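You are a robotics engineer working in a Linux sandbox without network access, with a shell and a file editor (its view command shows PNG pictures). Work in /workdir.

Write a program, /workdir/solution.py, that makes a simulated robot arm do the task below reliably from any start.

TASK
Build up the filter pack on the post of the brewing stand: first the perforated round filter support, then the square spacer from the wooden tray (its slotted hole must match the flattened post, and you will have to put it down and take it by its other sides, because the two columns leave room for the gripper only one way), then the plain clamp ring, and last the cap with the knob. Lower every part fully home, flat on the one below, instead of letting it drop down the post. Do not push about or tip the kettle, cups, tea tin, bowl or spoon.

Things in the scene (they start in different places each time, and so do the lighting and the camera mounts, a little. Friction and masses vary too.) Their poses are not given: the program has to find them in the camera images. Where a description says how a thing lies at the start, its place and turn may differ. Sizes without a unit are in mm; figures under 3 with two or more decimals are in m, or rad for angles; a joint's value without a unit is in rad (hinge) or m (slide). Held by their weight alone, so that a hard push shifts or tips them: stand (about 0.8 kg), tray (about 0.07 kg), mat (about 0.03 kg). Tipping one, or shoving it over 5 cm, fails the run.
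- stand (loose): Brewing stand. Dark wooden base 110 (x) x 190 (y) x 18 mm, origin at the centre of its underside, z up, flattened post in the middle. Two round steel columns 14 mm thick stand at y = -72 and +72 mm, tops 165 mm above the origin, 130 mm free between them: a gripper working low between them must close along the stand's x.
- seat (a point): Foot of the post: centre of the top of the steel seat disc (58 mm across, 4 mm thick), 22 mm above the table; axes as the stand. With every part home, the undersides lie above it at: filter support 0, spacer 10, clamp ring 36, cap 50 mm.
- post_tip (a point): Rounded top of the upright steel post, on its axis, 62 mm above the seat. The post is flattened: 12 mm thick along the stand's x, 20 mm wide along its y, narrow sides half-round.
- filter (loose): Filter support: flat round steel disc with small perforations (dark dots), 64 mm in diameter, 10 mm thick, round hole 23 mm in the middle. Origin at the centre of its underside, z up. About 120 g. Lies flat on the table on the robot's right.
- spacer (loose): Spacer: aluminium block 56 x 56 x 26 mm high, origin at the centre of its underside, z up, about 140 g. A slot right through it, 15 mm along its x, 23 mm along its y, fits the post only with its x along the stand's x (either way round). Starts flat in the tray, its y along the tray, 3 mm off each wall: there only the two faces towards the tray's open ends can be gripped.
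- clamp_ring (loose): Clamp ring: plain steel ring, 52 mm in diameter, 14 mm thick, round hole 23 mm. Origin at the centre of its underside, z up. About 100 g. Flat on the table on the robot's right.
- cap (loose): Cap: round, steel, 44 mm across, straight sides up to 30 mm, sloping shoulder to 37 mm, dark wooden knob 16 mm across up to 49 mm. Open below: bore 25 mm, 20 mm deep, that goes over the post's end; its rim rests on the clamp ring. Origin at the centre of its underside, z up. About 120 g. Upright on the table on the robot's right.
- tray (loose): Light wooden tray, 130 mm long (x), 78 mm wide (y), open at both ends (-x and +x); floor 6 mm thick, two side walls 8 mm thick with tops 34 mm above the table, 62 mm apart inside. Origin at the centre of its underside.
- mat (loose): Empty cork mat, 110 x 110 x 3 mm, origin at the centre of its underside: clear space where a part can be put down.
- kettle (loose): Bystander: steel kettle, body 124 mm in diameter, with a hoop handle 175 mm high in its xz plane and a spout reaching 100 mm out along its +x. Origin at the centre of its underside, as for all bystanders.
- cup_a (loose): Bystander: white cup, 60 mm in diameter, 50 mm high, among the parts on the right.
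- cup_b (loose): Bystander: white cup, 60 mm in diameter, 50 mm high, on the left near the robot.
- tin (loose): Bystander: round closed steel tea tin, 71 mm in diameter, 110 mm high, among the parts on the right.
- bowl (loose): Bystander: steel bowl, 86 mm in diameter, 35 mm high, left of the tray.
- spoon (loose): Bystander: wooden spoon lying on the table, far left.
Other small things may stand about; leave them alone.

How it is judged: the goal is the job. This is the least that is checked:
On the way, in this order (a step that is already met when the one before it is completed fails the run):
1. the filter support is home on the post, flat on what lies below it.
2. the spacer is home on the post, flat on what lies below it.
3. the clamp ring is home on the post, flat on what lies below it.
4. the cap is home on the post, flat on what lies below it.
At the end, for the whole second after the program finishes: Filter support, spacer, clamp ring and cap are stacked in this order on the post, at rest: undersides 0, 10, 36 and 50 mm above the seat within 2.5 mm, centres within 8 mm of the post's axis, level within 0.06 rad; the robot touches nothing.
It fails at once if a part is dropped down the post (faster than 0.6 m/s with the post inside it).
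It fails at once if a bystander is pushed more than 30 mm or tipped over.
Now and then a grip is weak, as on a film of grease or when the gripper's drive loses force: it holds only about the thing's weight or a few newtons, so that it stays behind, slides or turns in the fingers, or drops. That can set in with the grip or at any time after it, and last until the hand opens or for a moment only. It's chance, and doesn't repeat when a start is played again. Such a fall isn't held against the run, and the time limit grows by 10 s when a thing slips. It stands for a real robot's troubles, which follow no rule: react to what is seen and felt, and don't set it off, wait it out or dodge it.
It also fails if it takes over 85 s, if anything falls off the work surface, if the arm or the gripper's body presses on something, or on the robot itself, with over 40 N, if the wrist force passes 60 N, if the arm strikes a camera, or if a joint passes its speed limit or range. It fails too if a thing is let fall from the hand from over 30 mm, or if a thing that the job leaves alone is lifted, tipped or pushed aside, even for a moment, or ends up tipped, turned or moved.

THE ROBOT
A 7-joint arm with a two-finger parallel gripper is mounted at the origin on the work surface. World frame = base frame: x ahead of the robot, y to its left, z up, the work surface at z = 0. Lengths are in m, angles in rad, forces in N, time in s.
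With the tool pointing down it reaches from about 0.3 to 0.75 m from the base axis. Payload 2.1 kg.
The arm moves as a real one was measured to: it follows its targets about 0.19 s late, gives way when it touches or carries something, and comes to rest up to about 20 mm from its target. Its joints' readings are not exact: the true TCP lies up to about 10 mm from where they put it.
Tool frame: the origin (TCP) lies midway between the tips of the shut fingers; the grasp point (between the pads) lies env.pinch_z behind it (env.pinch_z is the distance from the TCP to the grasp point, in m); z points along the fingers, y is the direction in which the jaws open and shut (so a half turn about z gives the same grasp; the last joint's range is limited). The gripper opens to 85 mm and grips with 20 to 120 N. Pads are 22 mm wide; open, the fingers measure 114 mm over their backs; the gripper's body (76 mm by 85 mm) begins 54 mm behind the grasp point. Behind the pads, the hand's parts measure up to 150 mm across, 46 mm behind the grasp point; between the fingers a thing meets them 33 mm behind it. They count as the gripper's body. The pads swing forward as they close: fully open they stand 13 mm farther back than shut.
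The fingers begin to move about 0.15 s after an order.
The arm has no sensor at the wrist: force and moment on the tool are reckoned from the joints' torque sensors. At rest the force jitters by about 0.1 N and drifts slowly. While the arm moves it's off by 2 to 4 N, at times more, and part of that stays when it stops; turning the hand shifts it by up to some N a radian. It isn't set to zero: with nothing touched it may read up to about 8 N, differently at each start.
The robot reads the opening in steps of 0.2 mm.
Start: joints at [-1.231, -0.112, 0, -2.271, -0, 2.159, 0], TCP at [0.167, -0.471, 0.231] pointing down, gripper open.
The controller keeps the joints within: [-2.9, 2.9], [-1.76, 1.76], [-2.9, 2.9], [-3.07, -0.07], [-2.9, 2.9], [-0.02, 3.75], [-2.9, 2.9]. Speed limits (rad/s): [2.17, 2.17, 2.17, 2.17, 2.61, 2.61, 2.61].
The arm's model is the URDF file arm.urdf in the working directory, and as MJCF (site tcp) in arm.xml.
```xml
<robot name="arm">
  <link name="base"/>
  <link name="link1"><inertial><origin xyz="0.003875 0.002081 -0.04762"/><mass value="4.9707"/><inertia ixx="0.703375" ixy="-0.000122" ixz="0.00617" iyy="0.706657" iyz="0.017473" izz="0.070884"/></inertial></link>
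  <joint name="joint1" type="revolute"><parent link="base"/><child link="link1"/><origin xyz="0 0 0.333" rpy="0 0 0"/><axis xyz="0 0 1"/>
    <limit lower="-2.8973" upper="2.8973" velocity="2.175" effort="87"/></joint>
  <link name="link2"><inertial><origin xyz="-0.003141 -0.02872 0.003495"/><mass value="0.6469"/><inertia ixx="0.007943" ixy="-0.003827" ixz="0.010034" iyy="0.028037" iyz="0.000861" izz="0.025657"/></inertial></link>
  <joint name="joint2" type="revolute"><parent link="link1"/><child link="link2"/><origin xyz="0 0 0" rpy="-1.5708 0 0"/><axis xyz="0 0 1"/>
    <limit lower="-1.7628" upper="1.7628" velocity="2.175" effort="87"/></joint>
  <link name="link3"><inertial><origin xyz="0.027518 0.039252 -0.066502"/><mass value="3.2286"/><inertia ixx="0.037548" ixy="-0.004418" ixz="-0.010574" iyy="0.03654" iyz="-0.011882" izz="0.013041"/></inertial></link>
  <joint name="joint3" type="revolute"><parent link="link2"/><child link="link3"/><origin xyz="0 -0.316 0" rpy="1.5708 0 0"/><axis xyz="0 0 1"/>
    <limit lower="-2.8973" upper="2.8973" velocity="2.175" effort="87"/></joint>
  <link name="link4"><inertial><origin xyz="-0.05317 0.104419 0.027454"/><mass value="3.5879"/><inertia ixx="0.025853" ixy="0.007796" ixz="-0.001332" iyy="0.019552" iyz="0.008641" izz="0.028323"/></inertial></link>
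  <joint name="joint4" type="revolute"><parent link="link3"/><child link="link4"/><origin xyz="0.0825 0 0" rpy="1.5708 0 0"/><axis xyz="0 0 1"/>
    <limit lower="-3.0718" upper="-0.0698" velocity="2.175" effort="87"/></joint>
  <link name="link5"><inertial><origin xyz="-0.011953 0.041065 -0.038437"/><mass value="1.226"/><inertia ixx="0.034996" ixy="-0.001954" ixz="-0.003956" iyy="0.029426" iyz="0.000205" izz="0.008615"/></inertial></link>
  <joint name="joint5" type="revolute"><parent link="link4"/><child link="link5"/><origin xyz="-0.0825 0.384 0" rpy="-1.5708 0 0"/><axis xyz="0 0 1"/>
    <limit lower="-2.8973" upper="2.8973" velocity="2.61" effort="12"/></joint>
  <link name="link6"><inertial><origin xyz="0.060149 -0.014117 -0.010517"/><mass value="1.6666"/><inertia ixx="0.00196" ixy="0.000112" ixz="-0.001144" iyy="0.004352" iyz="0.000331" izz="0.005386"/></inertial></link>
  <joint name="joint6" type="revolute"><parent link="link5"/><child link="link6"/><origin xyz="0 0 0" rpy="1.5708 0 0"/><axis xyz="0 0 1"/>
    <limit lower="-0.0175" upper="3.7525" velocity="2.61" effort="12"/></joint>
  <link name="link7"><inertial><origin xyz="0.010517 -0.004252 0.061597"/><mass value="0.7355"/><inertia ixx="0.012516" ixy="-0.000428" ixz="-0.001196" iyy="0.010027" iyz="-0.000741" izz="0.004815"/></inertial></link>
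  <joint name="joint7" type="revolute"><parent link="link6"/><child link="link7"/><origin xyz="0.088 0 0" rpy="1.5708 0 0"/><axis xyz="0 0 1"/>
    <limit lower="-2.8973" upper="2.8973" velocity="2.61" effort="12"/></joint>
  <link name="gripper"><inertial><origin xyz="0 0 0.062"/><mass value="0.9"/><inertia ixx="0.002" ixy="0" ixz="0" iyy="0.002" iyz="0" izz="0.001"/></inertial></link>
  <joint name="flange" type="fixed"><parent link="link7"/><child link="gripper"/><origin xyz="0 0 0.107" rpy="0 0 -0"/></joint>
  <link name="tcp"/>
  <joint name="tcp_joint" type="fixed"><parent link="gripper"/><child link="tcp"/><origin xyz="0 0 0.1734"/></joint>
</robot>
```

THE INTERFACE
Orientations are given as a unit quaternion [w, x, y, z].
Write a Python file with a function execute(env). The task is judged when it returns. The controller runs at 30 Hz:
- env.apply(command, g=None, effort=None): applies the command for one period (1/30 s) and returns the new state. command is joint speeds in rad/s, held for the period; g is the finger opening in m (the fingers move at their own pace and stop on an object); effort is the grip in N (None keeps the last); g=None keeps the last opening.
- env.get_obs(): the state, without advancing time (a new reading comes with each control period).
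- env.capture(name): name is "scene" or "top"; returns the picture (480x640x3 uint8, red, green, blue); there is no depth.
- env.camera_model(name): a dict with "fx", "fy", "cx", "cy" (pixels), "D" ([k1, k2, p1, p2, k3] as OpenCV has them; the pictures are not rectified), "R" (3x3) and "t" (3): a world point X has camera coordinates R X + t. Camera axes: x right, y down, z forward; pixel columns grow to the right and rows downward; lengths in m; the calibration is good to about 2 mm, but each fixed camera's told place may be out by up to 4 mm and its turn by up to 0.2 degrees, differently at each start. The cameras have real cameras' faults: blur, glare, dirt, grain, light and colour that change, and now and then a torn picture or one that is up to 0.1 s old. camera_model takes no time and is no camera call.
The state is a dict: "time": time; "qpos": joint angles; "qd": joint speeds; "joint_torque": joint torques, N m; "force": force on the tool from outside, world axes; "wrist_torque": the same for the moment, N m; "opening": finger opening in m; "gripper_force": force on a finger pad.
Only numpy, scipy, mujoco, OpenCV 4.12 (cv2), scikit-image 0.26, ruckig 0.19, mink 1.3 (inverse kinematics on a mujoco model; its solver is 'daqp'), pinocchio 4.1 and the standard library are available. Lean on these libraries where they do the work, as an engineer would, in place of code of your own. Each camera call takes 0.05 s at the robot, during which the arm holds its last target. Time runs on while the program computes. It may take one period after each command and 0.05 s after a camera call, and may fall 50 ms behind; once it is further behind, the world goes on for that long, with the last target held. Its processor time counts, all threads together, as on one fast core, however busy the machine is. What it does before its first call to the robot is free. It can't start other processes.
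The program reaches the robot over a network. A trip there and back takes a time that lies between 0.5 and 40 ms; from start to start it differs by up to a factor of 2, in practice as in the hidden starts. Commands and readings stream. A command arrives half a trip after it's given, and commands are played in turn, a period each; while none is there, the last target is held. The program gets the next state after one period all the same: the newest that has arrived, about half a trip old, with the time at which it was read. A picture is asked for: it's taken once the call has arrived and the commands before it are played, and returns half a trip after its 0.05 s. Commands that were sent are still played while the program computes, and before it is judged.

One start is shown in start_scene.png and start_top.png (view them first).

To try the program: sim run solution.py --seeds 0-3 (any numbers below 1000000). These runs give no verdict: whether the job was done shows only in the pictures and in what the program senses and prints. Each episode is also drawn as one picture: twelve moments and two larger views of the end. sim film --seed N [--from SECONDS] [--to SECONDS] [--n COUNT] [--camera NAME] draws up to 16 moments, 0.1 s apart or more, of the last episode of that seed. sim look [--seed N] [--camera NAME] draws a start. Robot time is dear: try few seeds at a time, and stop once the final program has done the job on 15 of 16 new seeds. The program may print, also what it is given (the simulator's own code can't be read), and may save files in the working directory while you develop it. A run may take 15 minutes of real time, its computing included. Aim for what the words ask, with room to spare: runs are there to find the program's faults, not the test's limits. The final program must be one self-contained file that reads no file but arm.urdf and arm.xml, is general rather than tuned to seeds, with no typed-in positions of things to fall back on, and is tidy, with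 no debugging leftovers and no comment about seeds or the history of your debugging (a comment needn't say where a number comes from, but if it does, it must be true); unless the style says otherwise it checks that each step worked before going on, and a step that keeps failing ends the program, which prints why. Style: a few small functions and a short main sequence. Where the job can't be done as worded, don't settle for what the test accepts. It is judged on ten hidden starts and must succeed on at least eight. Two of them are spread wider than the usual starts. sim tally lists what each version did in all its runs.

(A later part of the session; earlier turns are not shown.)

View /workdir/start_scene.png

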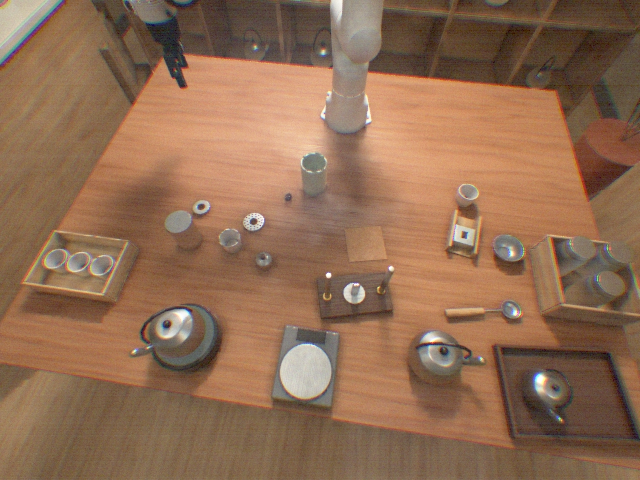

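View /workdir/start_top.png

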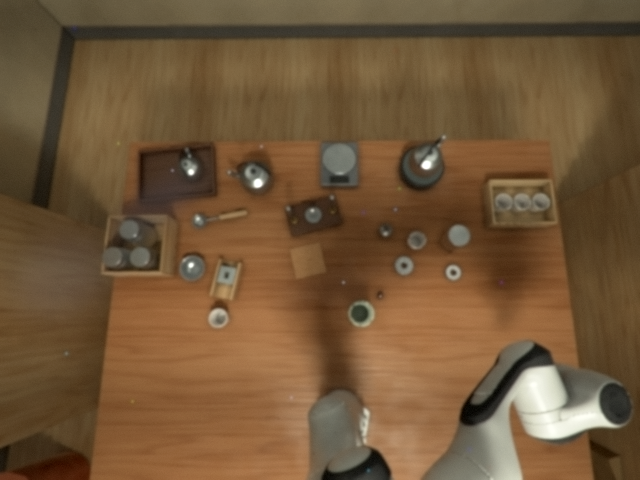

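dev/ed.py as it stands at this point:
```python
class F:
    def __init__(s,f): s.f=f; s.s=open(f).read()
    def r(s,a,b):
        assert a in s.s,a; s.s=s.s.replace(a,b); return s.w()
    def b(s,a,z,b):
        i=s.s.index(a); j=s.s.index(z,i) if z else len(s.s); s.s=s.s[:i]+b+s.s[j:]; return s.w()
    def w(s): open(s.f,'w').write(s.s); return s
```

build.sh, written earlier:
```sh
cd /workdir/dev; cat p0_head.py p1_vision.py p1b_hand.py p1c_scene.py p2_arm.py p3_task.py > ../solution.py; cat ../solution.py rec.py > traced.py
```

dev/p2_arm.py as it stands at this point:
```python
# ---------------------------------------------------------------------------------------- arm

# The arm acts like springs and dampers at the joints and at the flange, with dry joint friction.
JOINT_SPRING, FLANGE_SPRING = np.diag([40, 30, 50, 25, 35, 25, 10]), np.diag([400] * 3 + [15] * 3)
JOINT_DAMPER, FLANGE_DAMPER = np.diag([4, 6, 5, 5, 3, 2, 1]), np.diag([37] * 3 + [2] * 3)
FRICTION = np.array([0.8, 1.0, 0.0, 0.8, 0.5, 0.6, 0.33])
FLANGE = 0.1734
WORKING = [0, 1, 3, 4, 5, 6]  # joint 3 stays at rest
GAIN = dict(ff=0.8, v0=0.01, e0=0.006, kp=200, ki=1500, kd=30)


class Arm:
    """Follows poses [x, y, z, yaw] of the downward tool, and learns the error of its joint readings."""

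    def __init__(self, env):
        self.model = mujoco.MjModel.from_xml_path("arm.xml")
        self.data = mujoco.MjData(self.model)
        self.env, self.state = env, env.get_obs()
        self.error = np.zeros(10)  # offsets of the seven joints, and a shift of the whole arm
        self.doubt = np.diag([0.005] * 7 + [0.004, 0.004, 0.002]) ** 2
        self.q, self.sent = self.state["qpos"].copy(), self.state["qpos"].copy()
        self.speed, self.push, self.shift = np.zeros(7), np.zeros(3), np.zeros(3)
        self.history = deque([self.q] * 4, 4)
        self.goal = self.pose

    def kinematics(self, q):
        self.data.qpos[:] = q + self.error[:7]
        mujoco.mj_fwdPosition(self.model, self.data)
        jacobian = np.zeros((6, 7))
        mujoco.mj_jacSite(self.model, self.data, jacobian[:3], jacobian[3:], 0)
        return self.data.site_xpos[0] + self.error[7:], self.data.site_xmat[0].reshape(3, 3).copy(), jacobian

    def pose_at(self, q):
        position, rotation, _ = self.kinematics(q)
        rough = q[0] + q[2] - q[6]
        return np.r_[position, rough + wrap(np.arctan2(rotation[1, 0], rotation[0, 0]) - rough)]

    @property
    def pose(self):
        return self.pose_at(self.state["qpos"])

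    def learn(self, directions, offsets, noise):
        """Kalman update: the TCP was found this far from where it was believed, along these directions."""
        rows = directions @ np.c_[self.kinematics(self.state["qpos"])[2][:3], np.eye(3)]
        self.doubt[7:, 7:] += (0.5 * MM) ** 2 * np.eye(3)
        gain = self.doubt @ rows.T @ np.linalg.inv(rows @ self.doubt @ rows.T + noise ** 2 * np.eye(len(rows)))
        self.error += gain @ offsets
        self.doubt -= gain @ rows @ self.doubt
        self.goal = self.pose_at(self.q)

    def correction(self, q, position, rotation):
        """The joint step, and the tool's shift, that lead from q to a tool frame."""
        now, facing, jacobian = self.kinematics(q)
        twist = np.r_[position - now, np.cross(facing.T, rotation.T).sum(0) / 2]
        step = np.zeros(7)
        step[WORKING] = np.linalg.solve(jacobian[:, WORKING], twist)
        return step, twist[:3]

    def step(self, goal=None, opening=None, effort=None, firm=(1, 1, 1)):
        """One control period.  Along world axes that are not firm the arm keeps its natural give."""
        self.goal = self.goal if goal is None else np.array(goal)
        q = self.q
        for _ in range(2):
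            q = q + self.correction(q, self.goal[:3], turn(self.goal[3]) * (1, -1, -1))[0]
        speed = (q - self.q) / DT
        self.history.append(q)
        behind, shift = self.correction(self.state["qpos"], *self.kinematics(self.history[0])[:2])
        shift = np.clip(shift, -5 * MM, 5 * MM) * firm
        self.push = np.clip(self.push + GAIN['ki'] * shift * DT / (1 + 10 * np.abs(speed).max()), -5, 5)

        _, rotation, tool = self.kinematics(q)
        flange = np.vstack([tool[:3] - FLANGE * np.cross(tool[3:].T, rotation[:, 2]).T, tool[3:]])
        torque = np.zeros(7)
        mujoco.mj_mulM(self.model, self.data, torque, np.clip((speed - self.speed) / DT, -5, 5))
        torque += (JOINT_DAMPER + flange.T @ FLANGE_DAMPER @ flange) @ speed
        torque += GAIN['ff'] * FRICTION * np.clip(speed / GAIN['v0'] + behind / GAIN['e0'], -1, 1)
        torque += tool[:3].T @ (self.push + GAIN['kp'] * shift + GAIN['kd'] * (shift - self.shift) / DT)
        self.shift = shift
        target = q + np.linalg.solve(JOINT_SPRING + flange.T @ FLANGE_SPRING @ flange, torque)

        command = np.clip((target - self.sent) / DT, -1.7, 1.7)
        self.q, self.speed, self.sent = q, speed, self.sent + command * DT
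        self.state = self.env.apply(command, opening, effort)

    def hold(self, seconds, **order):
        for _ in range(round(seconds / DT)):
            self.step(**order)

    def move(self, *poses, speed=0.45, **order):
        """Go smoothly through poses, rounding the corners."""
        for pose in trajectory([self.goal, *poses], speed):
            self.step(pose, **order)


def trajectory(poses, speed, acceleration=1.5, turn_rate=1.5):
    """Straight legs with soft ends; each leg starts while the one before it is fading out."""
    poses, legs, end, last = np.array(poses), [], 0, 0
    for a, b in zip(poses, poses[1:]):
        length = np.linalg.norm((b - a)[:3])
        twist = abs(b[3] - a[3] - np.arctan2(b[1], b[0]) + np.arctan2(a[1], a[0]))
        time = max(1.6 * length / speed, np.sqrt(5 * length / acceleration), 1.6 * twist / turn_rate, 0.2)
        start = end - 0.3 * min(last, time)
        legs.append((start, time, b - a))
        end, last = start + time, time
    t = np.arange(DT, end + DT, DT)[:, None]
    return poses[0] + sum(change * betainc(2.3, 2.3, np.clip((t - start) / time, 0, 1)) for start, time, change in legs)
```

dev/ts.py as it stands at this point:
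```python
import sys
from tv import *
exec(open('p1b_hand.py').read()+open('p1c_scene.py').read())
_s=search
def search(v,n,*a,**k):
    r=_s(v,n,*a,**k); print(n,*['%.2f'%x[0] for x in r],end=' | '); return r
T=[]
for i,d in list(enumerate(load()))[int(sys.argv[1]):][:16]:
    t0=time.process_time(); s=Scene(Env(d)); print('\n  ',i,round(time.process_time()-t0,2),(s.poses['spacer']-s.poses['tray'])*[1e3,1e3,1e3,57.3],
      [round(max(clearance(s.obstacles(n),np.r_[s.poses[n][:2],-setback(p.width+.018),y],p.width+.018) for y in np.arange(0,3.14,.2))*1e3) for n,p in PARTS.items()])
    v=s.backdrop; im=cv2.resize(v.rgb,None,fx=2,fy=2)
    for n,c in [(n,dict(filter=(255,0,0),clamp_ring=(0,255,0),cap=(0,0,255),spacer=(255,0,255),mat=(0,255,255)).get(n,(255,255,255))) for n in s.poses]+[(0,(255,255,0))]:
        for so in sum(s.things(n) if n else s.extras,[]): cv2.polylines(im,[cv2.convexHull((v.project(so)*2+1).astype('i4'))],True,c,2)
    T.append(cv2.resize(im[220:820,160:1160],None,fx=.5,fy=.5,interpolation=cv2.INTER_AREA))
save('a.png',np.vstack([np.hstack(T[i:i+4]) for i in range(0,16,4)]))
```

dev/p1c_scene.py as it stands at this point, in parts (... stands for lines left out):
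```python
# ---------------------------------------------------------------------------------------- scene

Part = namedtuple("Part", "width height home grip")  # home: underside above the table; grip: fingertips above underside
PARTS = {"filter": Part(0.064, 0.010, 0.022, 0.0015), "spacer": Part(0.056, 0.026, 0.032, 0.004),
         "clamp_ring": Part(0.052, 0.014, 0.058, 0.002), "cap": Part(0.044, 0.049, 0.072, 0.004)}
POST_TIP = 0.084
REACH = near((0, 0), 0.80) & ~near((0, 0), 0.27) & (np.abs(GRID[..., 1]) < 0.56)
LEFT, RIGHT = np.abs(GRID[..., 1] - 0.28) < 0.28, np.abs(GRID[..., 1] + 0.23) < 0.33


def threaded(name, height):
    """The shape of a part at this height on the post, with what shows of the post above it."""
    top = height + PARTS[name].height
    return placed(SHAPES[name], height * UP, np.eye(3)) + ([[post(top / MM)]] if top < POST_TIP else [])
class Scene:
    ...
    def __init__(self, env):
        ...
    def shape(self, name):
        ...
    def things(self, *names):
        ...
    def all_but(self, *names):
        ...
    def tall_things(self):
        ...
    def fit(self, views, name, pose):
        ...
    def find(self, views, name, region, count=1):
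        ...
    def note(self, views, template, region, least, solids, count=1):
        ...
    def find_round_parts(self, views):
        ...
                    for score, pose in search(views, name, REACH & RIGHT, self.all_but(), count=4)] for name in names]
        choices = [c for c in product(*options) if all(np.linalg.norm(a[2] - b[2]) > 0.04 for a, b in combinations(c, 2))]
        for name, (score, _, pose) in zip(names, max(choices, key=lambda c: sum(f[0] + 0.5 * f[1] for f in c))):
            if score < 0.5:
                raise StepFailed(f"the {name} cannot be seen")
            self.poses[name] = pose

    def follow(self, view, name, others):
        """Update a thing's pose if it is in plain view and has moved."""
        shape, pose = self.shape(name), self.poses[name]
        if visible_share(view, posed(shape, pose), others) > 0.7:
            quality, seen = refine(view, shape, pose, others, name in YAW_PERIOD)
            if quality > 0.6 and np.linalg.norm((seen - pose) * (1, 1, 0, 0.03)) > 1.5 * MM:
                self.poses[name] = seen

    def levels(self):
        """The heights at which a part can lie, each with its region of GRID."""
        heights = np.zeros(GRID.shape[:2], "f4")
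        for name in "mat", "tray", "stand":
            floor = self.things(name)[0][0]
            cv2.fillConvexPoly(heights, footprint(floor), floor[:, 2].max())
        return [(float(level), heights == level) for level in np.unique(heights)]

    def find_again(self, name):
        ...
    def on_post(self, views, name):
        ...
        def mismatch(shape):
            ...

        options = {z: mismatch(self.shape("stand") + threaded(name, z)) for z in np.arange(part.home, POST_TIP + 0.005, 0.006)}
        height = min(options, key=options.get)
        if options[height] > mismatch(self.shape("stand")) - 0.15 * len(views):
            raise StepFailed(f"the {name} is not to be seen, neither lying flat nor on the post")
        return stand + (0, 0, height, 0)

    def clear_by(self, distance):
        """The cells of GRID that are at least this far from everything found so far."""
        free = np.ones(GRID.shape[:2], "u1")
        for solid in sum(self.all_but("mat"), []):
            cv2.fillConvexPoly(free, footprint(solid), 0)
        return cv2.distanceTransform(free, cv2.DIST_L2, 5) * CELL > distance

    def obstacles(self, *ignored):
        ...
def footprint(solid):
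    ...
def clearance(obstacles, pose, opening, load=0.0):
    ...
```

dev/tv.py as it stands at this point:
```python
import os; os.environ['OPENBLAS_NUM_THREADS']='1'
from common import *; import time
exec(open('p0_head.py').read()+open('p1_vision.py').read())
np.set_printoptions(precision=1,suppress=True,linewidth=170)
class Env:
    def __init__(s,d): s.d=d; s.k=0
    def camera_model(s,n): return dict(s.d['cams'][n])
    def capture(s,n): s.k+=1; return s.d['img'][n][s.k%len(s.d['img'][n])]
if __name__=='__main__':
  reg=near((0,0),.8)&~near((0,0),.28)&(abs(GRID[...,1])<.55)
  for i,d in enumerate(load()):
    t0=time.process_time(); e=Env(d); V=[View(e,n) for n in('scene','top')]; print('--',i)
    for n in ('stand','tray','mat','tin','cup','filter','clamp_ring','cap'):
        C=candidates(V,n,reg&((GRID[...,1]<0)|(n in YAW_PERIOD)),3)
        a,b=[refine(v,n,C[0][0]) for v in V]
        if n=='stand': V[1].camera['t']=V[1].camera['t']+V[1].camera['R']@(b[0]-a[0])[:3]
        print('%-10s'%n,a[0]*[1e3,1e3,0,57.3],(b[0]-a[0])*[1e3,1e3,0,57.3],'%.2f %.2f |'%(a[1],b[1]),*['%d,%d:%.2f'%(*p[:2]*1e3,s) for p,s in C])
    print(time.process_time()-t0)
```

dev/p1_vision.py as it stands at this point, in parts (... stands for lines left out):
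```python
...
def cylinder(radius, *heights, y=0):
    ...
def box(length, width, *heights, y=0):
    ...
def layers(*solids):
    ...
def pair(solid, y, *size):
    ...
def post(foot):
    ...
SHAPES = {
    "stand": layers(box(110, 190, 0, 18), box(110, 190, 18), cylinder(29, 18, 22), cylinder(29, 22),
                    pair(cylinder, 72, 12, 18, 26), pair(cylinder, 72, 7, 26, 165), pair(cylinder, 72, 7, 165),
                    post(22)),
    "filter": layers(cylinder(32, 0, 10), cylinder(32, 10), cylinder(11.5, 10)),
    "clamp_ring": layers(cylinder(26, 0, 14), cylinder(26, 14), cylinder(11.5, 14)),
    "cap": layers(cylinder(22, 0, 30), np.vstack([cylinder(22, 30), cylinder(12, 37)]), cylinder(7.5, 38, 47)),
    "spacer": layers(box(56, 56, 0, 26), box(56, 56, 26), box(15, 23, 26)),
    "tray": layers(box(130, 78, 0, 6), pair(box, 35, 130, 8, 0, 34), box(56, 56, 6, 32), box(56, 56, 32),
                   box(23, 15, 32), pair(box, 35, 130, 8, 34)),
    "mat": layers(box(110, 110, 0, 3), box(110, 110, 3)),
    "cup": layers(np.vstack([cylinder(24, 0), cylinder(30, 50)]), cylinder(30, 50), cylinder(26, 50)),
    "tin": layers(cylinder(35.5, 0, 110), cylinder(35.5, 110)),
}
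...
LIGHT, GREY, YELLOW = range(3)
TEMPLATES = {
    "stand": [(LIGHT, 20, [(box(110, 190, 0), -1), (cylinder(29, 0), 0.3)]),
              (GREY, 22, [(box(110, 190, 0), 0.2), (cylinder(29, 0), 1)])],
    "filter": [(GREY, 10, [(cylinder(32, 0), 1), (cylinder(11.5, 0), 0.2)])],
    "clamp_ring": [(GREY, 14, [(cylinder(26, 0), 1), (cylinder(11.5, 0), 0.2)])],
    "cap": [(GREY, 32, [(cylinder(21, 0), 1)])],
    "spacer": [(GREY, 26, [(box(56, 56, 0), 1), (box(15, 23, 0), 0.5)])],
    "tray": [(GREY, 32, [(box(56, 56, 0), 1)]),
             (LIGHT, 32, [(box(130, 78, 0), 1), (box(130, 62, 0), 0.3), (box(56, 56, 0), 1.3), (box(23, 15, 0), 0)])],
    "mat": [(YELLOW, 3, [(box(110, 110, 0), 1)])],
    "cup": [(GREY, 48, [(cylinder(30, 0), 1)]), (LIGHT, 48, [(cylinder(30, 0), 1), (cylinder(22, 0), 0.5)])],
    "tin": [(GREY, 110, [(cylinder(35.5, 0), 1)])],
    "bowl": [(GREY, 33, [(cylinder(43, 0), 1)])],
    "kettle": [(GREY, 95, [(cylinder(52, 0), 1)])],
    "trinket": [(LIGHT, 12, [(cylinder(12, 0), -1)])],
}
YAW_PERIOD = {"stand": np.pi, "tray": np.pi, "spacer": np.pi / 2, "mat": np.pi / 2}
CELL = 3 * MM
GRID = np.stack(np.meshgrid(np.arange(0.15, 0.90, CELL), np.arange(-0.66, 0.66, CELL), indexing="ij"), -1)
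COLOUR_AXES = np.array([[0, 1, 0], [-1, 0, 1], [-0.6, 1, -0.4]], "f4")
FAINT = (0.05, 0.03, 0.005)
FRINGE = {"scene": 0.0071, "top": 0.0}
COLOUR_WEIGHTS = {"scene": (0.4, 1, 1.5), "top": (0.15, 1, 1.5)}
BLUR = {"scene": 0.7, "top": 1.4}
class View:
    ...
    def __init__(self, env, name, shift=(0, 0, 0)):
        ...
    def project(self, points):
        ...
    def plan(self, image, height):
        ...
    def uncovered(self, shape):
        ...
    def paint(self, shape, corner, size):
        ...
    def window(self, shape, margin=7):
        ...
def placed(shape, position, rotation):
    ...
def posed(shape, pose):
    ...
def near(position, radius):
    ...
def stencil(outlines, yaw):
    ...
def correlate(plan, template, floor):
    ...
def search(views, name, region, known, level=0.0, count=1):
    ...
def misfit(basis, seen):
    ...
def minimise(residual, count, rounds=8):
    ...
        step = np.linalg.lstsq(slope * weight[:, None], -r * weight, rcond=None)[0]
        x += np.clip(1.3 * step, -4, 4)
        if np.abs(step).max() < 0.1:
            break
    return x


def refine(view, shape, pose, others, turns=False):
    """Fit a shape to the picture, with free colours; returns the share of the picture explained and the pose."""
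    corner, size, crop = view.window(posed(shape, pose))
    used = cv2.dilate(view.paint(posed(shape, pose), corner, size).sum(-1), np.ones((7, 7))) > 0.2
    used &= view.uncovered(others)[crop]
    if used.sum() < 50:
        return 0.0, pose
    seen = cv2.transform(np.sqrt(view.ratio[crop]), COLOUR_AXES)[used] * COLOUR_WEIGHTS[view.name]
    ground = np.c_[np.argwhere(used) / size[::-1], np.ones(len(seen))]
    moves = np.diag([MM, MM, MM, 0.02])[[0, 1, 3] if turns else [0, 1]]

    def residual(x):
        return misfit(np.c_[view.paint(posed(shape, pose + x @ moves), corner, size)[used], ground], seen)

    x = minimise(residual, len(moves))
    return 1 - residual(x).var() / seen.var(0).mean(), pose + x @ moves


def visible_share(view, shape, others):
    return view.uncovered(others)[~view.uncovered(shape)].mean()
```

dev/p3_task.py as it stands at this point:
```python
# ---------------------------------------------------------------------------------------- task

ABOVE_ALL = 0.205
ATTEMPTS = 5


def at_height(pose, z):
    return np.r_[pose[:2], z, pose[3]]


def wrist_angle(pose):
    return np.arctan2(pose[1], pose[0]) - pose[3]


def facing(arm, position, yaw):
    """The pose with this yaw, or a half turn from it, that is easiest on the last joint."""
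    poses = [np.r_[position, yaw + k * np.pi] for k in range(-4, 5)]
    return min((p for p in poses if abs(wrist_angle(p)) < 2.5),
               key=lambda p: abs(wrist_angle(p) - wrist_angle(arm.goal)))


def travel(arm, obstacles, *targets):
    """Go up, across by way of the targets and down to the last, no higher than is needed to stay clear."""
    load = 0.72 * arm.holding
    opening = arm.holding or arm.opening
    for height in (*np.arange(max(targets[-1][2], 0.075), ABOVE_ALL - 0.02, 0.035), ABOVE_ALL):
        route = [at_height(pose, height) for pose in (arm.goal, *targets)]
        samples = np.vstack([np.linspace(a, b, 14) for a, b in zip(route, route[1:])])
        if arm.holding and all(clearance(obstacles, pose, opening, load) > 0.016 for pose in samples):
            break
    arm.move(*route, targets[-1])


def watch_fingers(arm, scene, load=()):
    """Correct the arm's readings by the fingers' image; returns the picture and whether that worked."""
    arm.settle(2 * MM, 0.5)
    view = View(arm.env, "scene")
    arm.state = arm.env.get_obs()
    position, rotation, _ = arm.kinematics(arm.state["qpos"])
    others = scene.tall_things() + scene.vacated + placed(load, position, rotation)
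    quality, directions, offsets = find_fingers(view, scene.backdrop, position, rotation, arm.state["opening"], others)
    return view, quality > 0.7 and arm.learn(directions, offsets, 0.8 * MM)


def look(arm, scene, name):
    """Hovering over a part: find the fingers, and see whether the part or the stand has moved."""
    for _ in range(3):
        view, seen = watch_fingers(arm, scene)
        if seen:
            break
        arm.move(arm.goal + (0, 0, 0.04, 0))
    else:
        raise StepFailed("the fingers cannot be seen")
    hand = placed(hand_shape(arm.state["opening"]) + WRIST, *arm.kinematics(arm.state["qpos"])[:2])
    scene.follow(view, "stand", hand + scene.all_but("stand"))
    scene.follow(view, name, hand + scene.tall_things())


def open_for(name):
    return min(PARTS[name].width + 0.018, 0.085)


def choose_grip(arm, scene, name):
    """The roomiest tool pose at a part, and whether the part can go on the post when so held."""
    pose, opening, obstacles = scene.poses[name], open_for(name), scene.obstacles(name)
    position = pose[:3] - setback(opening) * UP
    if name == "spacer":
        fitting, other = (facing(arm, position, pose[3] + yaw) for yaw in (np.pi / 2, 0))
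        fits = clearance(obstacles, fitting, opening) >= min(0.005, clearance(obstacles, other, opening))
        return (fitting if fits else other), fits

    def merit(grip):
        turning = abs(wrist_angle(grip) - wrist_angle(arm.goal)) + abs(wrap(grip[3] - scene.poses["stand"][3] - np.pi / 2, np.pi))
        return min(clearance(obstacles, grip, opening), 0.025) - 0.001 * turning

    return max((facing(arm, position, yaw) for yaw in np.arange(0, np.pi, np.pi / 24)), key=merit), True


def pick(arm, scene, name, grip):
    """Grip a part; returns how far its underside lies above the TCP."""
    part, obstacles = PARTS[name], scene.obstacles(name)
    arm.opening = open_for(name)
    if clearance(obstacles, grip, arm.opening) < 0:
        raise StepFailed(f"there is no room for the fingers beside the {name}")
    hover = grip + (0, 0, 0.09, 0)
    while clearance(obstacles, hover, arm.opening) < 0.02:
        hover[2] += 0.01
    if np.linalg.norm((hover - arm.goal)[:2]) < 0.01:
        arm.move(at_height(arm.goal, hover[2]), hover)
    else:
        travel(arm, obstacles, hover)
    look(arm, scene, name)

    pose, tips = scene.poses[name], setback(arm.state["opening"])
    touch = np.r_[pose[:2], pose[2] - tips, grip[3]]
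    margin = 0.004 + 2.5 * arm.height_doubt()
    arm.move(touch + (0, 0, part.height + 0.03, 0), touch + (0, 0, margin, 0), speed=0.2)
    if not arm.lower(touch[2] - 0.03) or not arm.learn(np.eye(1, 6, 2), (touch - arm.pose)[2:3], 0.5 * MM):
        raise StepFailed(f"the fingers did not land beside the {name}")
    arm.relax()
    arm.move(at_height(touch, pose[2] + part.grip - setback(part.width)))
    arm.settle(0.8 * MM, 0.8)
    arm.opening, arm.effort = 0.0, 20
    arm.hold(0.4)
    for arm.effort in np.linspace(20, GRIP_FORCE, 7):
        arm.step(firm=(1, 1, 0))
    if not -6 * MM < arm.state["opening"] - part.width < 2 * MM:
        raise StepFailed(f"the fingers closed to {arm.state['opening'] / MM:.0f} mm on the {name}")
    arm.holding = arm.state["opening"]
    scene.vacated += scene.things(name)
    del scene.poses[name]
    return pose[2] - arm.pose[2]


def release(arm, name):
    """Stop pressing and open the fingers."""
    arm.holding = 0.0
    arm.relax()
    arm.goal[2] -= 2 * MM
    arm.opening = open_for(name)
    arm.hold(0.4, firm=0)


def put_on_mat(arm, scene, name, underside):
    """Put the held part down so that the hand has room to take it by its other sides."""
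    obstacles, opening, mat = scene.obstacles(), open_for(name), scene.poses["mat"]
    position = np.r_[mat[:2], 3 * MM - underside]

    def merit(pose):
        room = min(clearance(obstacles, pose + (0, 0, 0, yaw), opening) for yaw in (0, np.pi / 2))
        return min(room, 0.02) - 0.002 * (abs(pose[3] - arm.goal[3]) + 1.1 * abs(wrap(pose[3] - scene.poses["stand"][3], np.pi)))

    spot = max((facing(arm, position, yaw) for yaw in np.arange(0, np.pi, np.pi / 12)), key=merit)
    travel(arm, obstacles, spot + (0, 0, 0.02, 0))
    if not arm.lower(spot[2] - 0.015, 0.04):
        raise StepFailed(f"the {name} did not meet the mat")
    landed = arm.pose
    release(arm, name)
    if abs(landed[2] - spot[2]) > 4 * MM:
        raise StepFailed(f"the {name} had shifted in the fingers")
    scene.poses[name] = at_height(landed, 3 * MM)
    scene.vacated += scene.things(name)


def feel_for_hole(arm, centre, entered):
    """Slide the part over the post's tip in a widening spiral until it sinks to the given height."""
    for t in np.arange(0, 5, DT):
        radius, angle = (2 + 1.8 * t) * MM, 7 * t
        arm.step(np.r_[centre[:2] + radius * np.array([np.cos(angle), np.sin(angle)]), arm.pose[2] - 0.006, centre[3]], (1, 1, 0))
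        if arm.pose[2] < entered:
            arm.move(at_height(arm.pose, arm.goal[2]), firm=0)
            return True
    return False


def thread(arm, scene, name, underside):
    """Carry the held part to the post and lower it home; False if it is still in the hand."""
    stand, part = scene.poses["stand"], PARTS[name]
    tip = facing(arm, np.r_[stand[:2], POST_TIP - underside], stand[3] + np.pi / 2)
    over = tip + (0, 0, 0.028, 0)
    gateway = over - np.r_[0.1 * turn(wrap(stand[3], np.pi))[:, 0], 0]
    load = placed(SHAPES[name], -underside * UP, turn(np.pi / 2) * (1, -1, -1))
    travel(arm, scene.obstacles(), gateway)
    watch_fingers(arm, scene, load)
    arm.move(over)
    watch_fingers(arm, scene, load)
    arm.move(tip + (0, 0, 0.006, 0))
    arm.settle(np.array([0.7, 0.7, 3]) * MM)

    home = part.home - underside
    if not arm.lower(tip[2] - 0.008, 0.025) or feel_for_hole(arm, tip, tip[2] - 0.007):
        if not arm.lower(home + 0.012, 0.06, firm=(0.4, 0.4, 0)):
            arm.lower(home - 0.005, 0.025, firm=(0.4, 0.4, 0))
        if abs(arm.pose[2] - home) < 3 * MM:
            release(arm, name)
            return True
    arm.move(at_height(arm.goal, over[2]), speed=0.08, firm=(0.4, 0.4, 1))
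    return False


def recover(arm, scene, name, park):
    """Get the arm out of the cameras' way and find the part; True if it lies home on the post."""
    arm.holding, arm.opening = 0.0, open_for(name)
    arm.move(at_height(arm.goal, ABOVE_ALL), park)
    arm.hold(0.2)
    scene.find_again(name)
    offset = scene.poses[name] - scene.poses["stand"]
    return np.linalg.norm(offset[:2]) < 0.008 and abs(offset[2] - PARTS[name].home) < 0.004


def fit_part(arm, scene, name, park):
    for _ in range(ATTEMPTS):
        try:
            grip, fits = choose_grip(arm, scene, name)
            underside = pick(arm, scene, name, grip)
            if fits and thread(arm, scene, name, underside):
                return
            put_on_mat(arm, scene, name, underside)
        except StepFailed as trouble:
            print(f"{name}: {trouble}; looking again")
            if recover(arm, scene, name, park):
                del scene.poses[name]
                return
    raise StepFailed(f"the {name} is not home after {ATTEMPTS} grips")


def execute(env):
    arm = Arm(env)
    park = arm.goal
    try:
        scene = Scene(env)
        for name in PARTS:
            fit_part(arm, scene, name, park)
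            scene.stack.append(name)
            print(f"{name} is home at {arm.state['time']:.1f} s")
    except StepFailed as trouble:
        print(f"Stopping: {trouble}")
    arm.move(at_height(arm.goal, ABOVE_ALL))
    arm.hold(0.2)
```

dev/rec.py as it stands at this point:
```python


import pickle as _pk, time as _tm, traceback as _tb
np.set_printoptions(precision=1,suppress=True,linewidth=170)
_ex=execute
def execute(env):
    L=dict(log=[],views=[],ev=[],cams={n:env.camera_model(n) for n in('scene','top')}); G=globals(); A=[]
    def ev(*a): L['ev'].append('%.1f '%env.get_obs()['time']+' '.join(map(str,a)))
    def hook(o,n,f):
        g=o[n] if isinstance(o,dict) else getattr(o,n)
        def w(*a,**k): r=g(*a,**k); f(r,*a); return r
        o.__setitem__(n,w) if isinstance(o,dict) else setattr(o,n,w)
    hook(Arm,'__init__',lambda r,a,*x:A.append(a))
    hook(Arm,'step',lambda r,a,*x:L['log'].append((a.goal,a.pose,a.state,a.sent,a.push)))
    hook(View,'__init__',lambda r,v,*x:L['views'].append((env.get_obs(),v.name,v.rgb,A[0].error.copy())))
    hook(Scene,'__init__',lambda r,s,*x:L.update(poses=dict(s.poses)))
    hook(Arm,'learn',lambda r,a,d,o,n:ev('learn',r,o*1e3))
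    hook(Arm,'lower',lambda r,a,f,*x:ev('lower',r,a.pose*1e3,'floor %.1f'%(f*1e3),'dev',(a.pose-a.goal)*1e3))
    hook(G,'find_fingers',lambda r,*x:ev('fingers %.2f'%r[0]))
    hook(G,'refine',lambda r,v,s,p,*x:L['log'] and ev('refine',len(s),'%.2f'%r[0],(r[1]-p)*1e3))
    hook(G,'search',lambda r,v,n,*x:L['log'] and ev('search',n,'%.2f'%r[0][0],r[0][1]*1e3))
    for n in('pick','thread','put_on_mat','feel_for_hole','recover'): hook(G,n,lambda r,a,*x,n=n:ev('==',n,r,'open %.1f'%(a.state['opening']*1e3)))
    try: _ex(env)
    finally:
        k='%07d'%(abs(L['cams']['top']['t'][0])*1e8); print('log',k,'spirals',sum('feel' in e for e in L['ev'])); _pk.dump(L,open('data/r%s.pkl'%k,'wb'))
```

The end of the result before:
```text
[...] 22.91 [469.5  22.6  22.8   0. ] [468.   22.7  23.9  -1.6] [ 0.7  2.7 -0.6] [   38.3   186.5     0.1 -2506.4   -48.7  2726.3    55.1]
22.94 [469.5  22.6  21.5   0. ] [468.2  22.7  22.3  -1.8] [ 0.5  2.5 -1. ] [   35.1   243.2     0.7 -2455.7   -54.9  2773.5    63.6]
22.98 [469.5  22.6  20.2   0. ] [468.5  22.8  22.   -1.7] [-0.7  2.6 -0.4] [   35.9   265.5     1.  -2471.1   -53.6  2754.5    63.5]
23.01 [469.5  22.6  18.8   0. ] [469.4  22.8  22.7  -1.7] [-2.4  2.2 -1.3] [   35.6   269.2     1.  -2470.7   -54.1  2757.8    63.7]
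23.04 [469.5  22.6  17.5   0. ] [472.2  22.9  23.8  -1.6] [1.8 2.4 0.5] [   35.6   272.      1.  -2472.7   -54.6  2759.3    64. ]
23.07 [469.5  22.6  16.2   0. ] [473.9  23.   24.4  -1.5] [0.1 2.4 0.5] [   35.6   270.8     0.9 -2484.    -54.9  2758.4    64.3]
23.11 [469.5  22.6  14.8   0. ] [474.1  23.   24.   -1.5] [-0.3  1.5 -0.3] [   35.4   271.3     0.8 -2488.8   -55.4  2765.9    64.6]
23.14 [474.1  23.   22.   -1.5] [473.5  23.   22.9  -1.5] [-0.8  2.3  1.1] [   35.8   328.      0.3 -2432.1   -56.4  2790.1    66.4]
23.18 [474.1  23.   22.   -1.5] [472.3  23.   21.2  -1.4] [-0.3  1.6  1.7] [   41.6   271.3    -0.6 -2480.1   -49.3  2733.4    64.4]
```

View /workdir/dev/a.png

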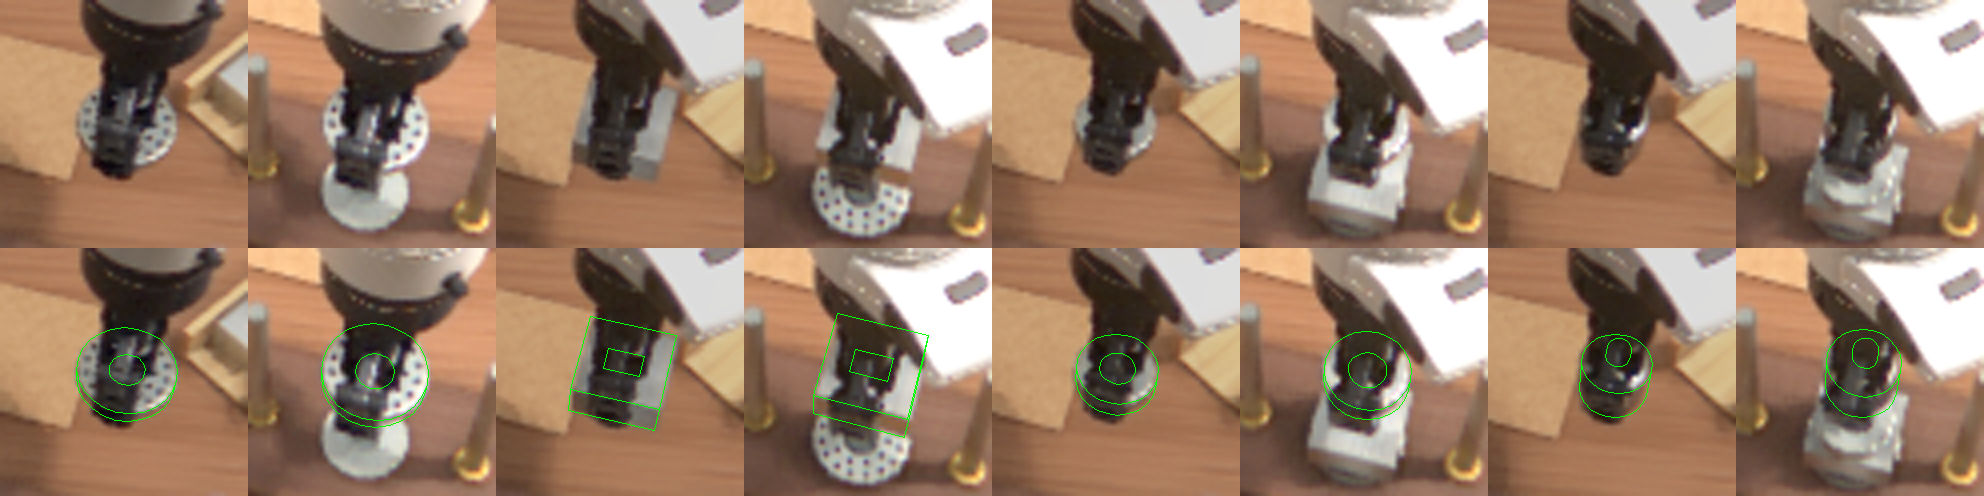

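```bash
cd /workdir/dev; python - <<'E'
from ed import F
a=F('p2_arm.py')
a.r("        command = np.clip((target - self.sent) / DT, -1.7, 1.7)\n","        command = (target - self.sent) / DT\n        command /= max(1, np.abs(command).max() / 1.8)\n")
a.r('''
        if self.holding and self.state["opening"] < self.holding - 8 * MM:
            raise StepFailed("the part slipped out of the fingers")''','''

    def lost_part(self):
        return self.state["opening"] < self.holding - 6 * MM

    def check_grip(self):
        if self.lost_part():
            raise StepFailed("the part slipped out of the fingers")''')
a.b("    def lower(","def trajectory",'''    def lower(self, floor, speed=0.03, firm=(1, 1, 0)):
        """Go down until something bears the tool (True), or else to the height of the floor (False)."""
        heights, unloaded = deque(maxlen=5), self.state["force"][2]
        while self.pose[2] > floor:
            heights.append(self.pose[2])
            lag, load = self.pose[2] - self.goal[2], self.state["force"][2] - unloaded
            pressing = (lag > PRESS and load > 4) or lag > 1.8 * PRESS
            if pressing and len(heights) == 5 and np.ptp(heights) < 0.5 * MM:
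                return True
            self.sink(0 if lag > 1.8 * PRESS else speed, firm)
        return False

    def sink(self, speed, firm):
        """One period of straight descent, easing towards the given speed."""
        now = -self.kinematics(self.q)[2][2] @ self.speed
        self.step(self.goal - (0, 0, np.clip(speed, now - 0.3 * DT, now + 0.3 * DT) * DT, 0), firm)
        self.check_grip()

    def move(self, *poses, speed=0.5, firm=1):
        """Go smoothly through poses; brake along the path if the part is lost."""
        path = trajectory([self.goal, *poses], speed)
        index, pace = -1.0, 1.0
        while index < len(path) - 1 and pace > 0:
            index += pace
            self.step([np.interp(index, np.arange(len(path)), column) for column in path.T], firm)
            pace -= 0.1 * self.lost_part()
        self.check_grip()


''')
a.r("PRESS = 0.009","PRESS = 0.008").r("def hold(self, seconds, **order)","def hold(self, seconds, firm=1)").r("self.step(**order)","self.step(firm=firm)")
a.r("        time = max(1.75","        if length + twist < 1e-6:\n            continue\n        time = max(1.75").r("    t = np.arange(DT, end + DT, DT)[:, None]\n    return poses[0] +","    t = np.arange(DT, end + 2 * DT, DT)[:, None]\n    return np.tile(poses[0], (len(t), 1)) +")

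s=F('p1c_scene.py')
s.b("    def levels(","    def clear_by",'''    def floor(self):
        """For each cell of GRID, the height at which a part would lie there."""
        heights = np.zeros(GRID.shape[:2])
        for name in "mat", "tray", "stand":
            base = self.things(name)[0][0]
            cv2.fillConvexPoly(heights, footprint(base), base[:, 2].max())
        return heights

    def find_again(self, name, last_seen):
        """Look for a lost part with the arm out of the way; it may have dropped onto the post."""
        views = [View(self.env, "scene"), View(self.env, "top", self.top_shift)]
        self.backdrop, self.vacated = views[0], []
        self.poses.pop(name, None)
        self.follow(views[0], "stand", self.all_but("stand"))
        stand, floor = self.poses["stand"], self.floor()
        known = self.all_but("stand", "tray", "mat") + self.things("stand")[2:]
        region = near((0, 0), 0.83) & ~near(stand, 0.02)
        score, pose = max(((score - 0.3 * max(np.linalg.norm((pose - last_seen)[:2]) - 0.1, 0), pose)
                           for level in np.unique(floor)
                           for score, pose in search(views, name, region & (floor == level), known, level, count=3)),
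                          key=lambda match: match[0])
        height = self.height_on_post(views, name, [])
        if height and score < 0.8:
            pose = stand + (0, 0, height, 0)
        elif score < 0.55:
            raise StepFailed(f"the {name} is nowhere to be seen")
        turns = (0, np.pi / 2) if name == "spacer" else (0,)
        self.poses[name] = max((self.fit(views, name, pose + (0, 0, 0, t)) for t in turns), key=lambda f: f[0])[1]

    def height_on_post(self, views, name, others):
        """The height on the post at which a part best explains the pictures; None if it is not there."""
        stand = self.poses["stand"]
        around = posed([[cylinder(42, 22, 50), cylinder(30, 50, 125)]], stand)

        def mismatch(shape):
            return np.mean([np.log(Patch(view, around, others).residual(posed(shape, stand)).var()) for view in views])

        options = {z: mismatch(self.shape("stand") + threaded(name, z))
                   for z in np.arange(PARTS[name].home, POST_TIP + 0.005, 0.011)}
        height = min(options, key=options.get)
        self.debug = np.array([*options.values()]) - mismatch(self.shape("stand"))
        return height if options[height] < mismatch(self.shape("stand")) - 0.15 else None

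''')
v=F('p1_vision.py')
v.b("def refine(","def visible_share",'''class Patch:
    """The pixels on and around a placed shape, except those that other things cover."""

    def __init__(self, view, shape, others):
        self.view = view
        self.corner, self.size, crop = view.window(shape)
        self.used = cv2.dilate(view.paint(shape, self.corner, self.size).sum(-1), np.ones((7, 7))) > 0.2
        self.used &= view.uncovered(others)[crop]
        self.seen = cv2.transform(np.sqrt(view.ratio[crop]), COLOUR_AXES)[self.used] * COLOUR_WEIGHTS[view.name]
        self.ground = np.c_[np.argwhere(self.used) / self.size[::-1], np.ones(len(self.seen))]

    def residual(self, shape):
        """What a placed shape leaves unexplained, whatever the colours of its layers."""
        return misfit(np.c_[self.view.paint(shape, self.corner, self.size)[self.used], self.ground], self.seen)


def refine(view, shape, pose, others, turns=False):
    """Fit a shape to the picture; returns the share of the picture explained and the pose."""
    patch = Patch(view, posed(shape, pose), others)
    if len(patch.seen) < 50:
        return 0.0, pose
    moves = np.diag([MM, MM, MM, 0.02])[[0, 1, 3] if turns else [0, 1]]
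    best = pose + minimise(lambda x: patch.residual(posed(shape, pose + x @ moves)), len(moves)) @ moves
    return 1 - patch.residual(posed(shape, best)).var() / patch.seen.var(0).mean(), best


''')
t=F('p3_task.py')
t.b("def watch_fingers","def open_for",'''def picture(arm):
    """A scene picture with the arm at rest, and the shape that the hand covers in it."""
    arm.settle(2 * MM, 0.5)
    view = View(arm.env, "scene")
    arm.state = arm.env.get_obs()
    return view, placed(hand_shape(arm.state["opening"]) + WRIST, *arm.frame)


def look(arm, scene, name):
    """Hovering over a part: correct the arm's readings by the fingers' image, and see if the part has moved."""
    for _ in range(3):
        view, hand = picture(arm)
        quality, directions, offsets = find_fingers(view, scene.backdrop, *arm.frame, arm.state["opening"],
                                                    scene.tall_things() + scene.vacated)
        if quality > 0.7 and arm.learn(directions, offsets, 0.8 * MM):
            return scene.follow(view, name, hand + scene.tall_things())
        arm.move(arm.goal + (0, 0, 0.04, 0))
    raise StepFailed("the fingers cannot be seen")


''')
F('p2_arm.py').r("    def sensitivity",'''    @property
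    def frame(self):
        return self.kinematics(self.state["qpos"])[:2]

    def sensitivity''')
t.b("def pick(",None,'''def approach(arm, scene, name, grip):
    """Bring the open hand over a part."""
    obstacles, arm.opening = scene.obstacles(name), open_for(name)
    if clearance(obstacles, grip, arm.opening) < 0:
        raise StepFailed(f"there is no room for the fingers beside the {name}")
    hover = grip + (0, 0, 0.09, 0)
    while clearance(obstacles, hover, arm.opening) < 0.02:
        hover[2] += 0.01
    travel(arm, obstacles, hover)
    look(arm, scene, name)


def straddle(arm, scene, name, yaw):
    """Lower the fingers beside a part to gripping height; True if they felt the flat ground that it should lie on."""
    part, pose, tips = PARTS[name], scene.poses[name], setback(arm.state["opening"])
    reach = turn(yaw)[:, 1] * (arm.opening / 2 + 0.004)
    ground = scene.floor()[near(pose[:3] + reach, 0.008) | near(pose[:3] - reach, 0.008)].max()
    touch = np.r_[pose[:2], max(ground, pose[2] - 0.006) - tips, yaw]
    margin = 0.004 + 2.5 * arm.height_doubt()
    arm.move(touch + (0, 0, part.height + 0.03, 0), touch + (0, 0, margin, 0), speed=0.2)
    touched = arm.lower(touch[2] - margin)
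    flat = touched and arm.learn(np.eye(1, 6, 2), (touch - arm.pose)[2:3], 0.5 * MM)
    arm.relax()
    if touched:
        arm.move(at_height(touch, arm.pose[2] + tips + part.grip - setback(part.width)))
        arm.settle(0.8 * MM, 0.8)
    return flat


def close(arm, scene, name):
    """Grip a part, gently at first; returns how far its underside lies above the TCP."""
    arm.opening, arm.effort = 0.0, 20
    arm.hold(0.4)
    for effort in np.linspace(20, GRIP_FORCE, 7):
        arm.effort = effort
        arm.step(firm=(1, 1, 0))
    if not -6 * MM < arm.state["opening"] - PARTS[name].width < 2 * MM:
        raise StepFailed(f"the fingers closed to {arm.state['opening'] / MM:.0f} mm")
    arm.holding = arm.state["opening"]
    scene.vacated += scene.things(name)
    return scene.poses.pop(name)[2] - arm.pose[2]


def release(arm, name):
    """Ease the pressure and open the fingers."""
    arm.holding = 0.0
    arm.move(arm.pose - (0, 0, 4 * MM, 0), firm=0)
    arm.opening = open_for(name)
    arm.hold(0.4, firm=0)


def put_on_mat(arm, scene, name, underside):
    """Put the held part down so that the hand has room to take it by its other sides."""
    obstacles, opening, mat = scene.obstacles(), open_for(name), scene.poses["mat"]
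    position = np.r_[mat[:2], 3 * MM - underside]

    def merit(pose):
        room = min(clearance(obstacles, pose + (0, 0, 0, yaw), opening) for yaw in (0, np.pi / 2))
        turning = abs(pose[3] - arm.goal[3]) + 1.1 * abs(wrap(pose[3] - scene.poses["stand"][3], np.pi))
        return min(room, 0.02) - 0.002 * turning

    spot = max((facing(arm, position, yaw) for yaw in np.arange(0, np.pi, np.pi / 12)), key=merit)
    travel(arm, obstacles, spot + (0, 0, 0.03, 0))
    arm.lower(spot[2] - 0.012, 0.04)
    landed = arm.pose
    release(arm, name)
    if abs(landed[2] - spot[2]) > 3 * MM:
        raise StepFailed("the part had shifted in the fingers")
    scene.poses[name] = at_height(landed, 3 * MM)
    scene.vacated += scene.things(name)


def feel_for_hole(arm, centre, entered):
    """Slide the part over the post's tip in a widening spiral until it sinks to the given height."""
    for t in np.arange(0, 4, DT):
        radius, angle = (2 * np.tanh(4 * t) + 1.8 * t) * MM, 7 * t
        depth = 0.8 * arm.goal[2] + 0.2 * (arm.pose[2] - 0.007)
        arm.step(at_height(centre, depth) + radius * np.array([np.cos(angle), np.sin(angle), 0, 0]), (1, 1, 0))
        arm.check_grip()
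        if arm.pose[2] < entered:
            arm.move(at_height(arm.pose, arm.goal[2]), firm=0)
            return True
    return False


def thread(arm, scene, name, underside):
    """Carry the held part to the post, lower it home and let go; False if it had to be drawn off again."""
    stand, home = scene.poses["stand"], PARTS[name].home - underside
    tip = facing(arm, np.r_[stand[:2], POST_TIP - underside], stand[3] + np.pi / 2)
    over = tip + (0, 0, 0.03, 0)
    gateway = over - np.r_[0.1 * turn(wrap(stand[3], np.pi))[:, 0], 0]
    travel(arm, scene.obstacles(), gateway, over)
    arm.move(tip + (0, 0, 0.006, 0), speed=0.1)
    arm.settle(np.array([0.7, 0.7, 3]) * MM)

    if not arm.lower(tip[2] - 0.008, 0.025) or feel_for_hole(arm, tip, tip[2] - 0.007):
        arm.lower(home + 0.012, 0.06, YIELDING)
        arm.lower(home - 0.003, 0.025, YIELDING)
        if arm.pose[2] < home + 0.004:
            release(arm, name)
            return True
    arm.move(at_height(arm.goal, over[2]), speed=0.1, firm=YIELDING)
    return False


def inspect(arm, scene, name):
    """Draw back and make sure that the part is home; note if the stand has shifted."""
    above = at_height(arm.goal, ABOVE_ALL)
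    arm.move(above, above - (0.08, 0, 0, 0))
    view, hand = picture(arm)
    scene.follow(view, "stand", hand + scene.all_but("stand") + posed(PACK, scene.poses["stand"]), least=0.3)
    if scene.height_on_post([view], name, hand) != PARTS[name].home:
        raise StepFailed("the part does not look home")


def recover(arm, scene, name, park):
    """Get the arm out of the cameras' way and find the part; True if it lies home on the post."""
    last_seen, arm.holding = arm.pose, 0.0
    if arm.state["gripper_force"] > 1 and arm.state["opening"] > 0.005:
        release(arm, name)
    arm.move(at_height(arm.goal, ABOVE_ALL), park)
    arm.hold(0.2)
    scene.find_again(name, last_seen)
    return scene.poses[name][2] == PARTS[name].home


def fit_part(arm, scene, name, park):
    """Get one part home, by way of the mat whenever it is not held right for the post."""
    for _ in range(ATTEMPTS):
        try:
            grip, fits = choose_grip(arm, scene, name)
            approach(arm, scene, name, grip)
            flat = straddle(arm, scene, name, grip[3])
            underside = close(arm, scene, name)
            if fits and flat and thread(arm, scene, name, underside):
                return inspect(arm, scene, name)
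            put_on_mat(arm, scene, name, underside)
            scene.poses[name][3] += np.pi / 2 * fits
        except StepFailed as trouble:
            print(f"{name}: {trouble}; looking again")
            if recover(arm, scene, name, park):
                del scene.poses[name]
                return
    raise StepFailed(f"the {name} is not home after {ATTEMPTS} grips")


def execute(env):
    arm = Arm(env)
    park = arm.goal
    try:
        scene = Scene(env)
        for name in PARTS:
            fit_part(arm, scene, name, park)
            scene.stack.append(name)
            print(f"{name} is home at {arm.state['time']:.1f} s")
    except StepFailed as trouble:
        print(f"Stopping: {trouble}")
''')
t.r("ATTEMPTS = 5\n","ATTEMPTS = 5\nYIELDING = (0.4, 0.4, 0)\n")
t.r("    opening = arm.holding or arm.opening\n","    opening = arm.holding or arm.opening\n    stay_low = arm.holding or np.linalg.norm((targets[-1] - arm.goal)[:2]) < 0.02\n").r("if arm.holding and all(","if stay_low and all(")
s=F('p1c_scene.py')
s.r("posed([[cylinder(42, 22, 50), cylinder(30, 50, 125)]], stand)","posed(PACK, stand)").r("POST_TIP = 0.084\n","POST_TIP = 0.084\nPACK = [[cylinder(42, 22, 58), cylinder(28, 58, 120)]]  # the room that the parts take up on the stand\n")
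s.r("name, others):\n        \"\"\"Update","name, others, least=0.7):\n        \"\"\"Update").r("others) > 0.7:","others) > least:")
s.r("        around = posed(PACK, stand)\n","        patches = [Patch(view, posed(PACK, stand), others) for view in views]\n").r("Patch(view, around, others).residual(posed(shape, stand)).var()) for view in views]","patch.residual(posed(shape, stand)).var()) for patch in patches]")
r=F('rec.py')
r.r("('pick','thread'","('straddle','close','thread'").r("    try: _ex","    hook(Scene,'height_on_post',lambda r,s,v,n,*x:ev('onpost',n,r,getattr(s,'debug',0)*100))\n    try: _ex")
E
sh build.sh; cd ..; time sim run dev/traced.py --seeds 0-3
```

```text
seed 0: stopped at 94.86 s: the arm or the gripper's body pressed on something with over 40 N (gripper body on table_c0) (94.86 s, 2.12 s of it while the program computed)
  peaks (forces smoothed over 0.04 s; joint_speed as a share of its limit): {'wrist_N': 39.95, 'joint_speed': 0.81}
  printed:
    filter: the part had shifted in the fingers; looking again
    filter is home at 36.1 s
    spacer is home at 57.7 s
    clamp_ring: the part does not look home; looking again
    clamp_ring: the fingers cannot be seen; looking again
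    clamp_ring: the fingers cannot be seen; looking again
    log 0655846 spirals 0
seed 1: ran (59.02 s, 1.56 s of it while the program computed)
  peaks (forces smoothed over 0.04 s; joint_speed as a share of its limit): {'wrist_N': 16.06, 'joint_speed': 0.64}
  printed:
    filter is home at 14.7 s
    spacer is home at 35.4 s
    clamp_ring is home at 46.4 s
    cap is home at 57.6 s
    log 2478441 spirals 0
seed 2: ran (66.02 s, 1.98 s of it while the program computed)
  peaks (forces smoothed over 0.04 s; joint_speed as a share of its limit): {'wrist_N': 11.23, 'joint_speed': 0.62}
  printed:
    filter is home at 15.6 s
    spacer is home at 36.6 s
    clamp_ring is home at 48.4 s
    cap: the part does not look home; looking again
    cap: there is no room for the fingers beside the cap; looking again
    Stopping: the cap is nowhere to be seen
    log 1825103 spirals 0
seed 3: stopped at 63.67 s: the force at the wrist passed 60 N (63.67 s, 2.02 s of it while the program computed)
  peaks (forces smoothed over 0.04 s; joint_speed as a share of its limit): {'wrist_N': 64.94, 'joint_speed': 0.64}
  printed:
    filter is home at 16.3 s
    spacer: the part had shifted in the fingers; looking again
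    spacer is home at 40.4 s
    clamp_ring: the part does not look home; looking again
    clamp_ring: the fingers closed to 1 mm; looking again
    log 0598387 spirals 0
seed 0 drawn, picture: /workdir/pics/film_25_0.png
seed 1 drawn, picture: /workdir/pics/film_25_1.png
seed 2 drawn, picture: /workdir/pics/film_25_2.png
seed 3 drawn, picture: /workdir/pics/film_25_3.png
4 run

real	2m45.129s
user	0m0.043s
sys	0m0.000s
```

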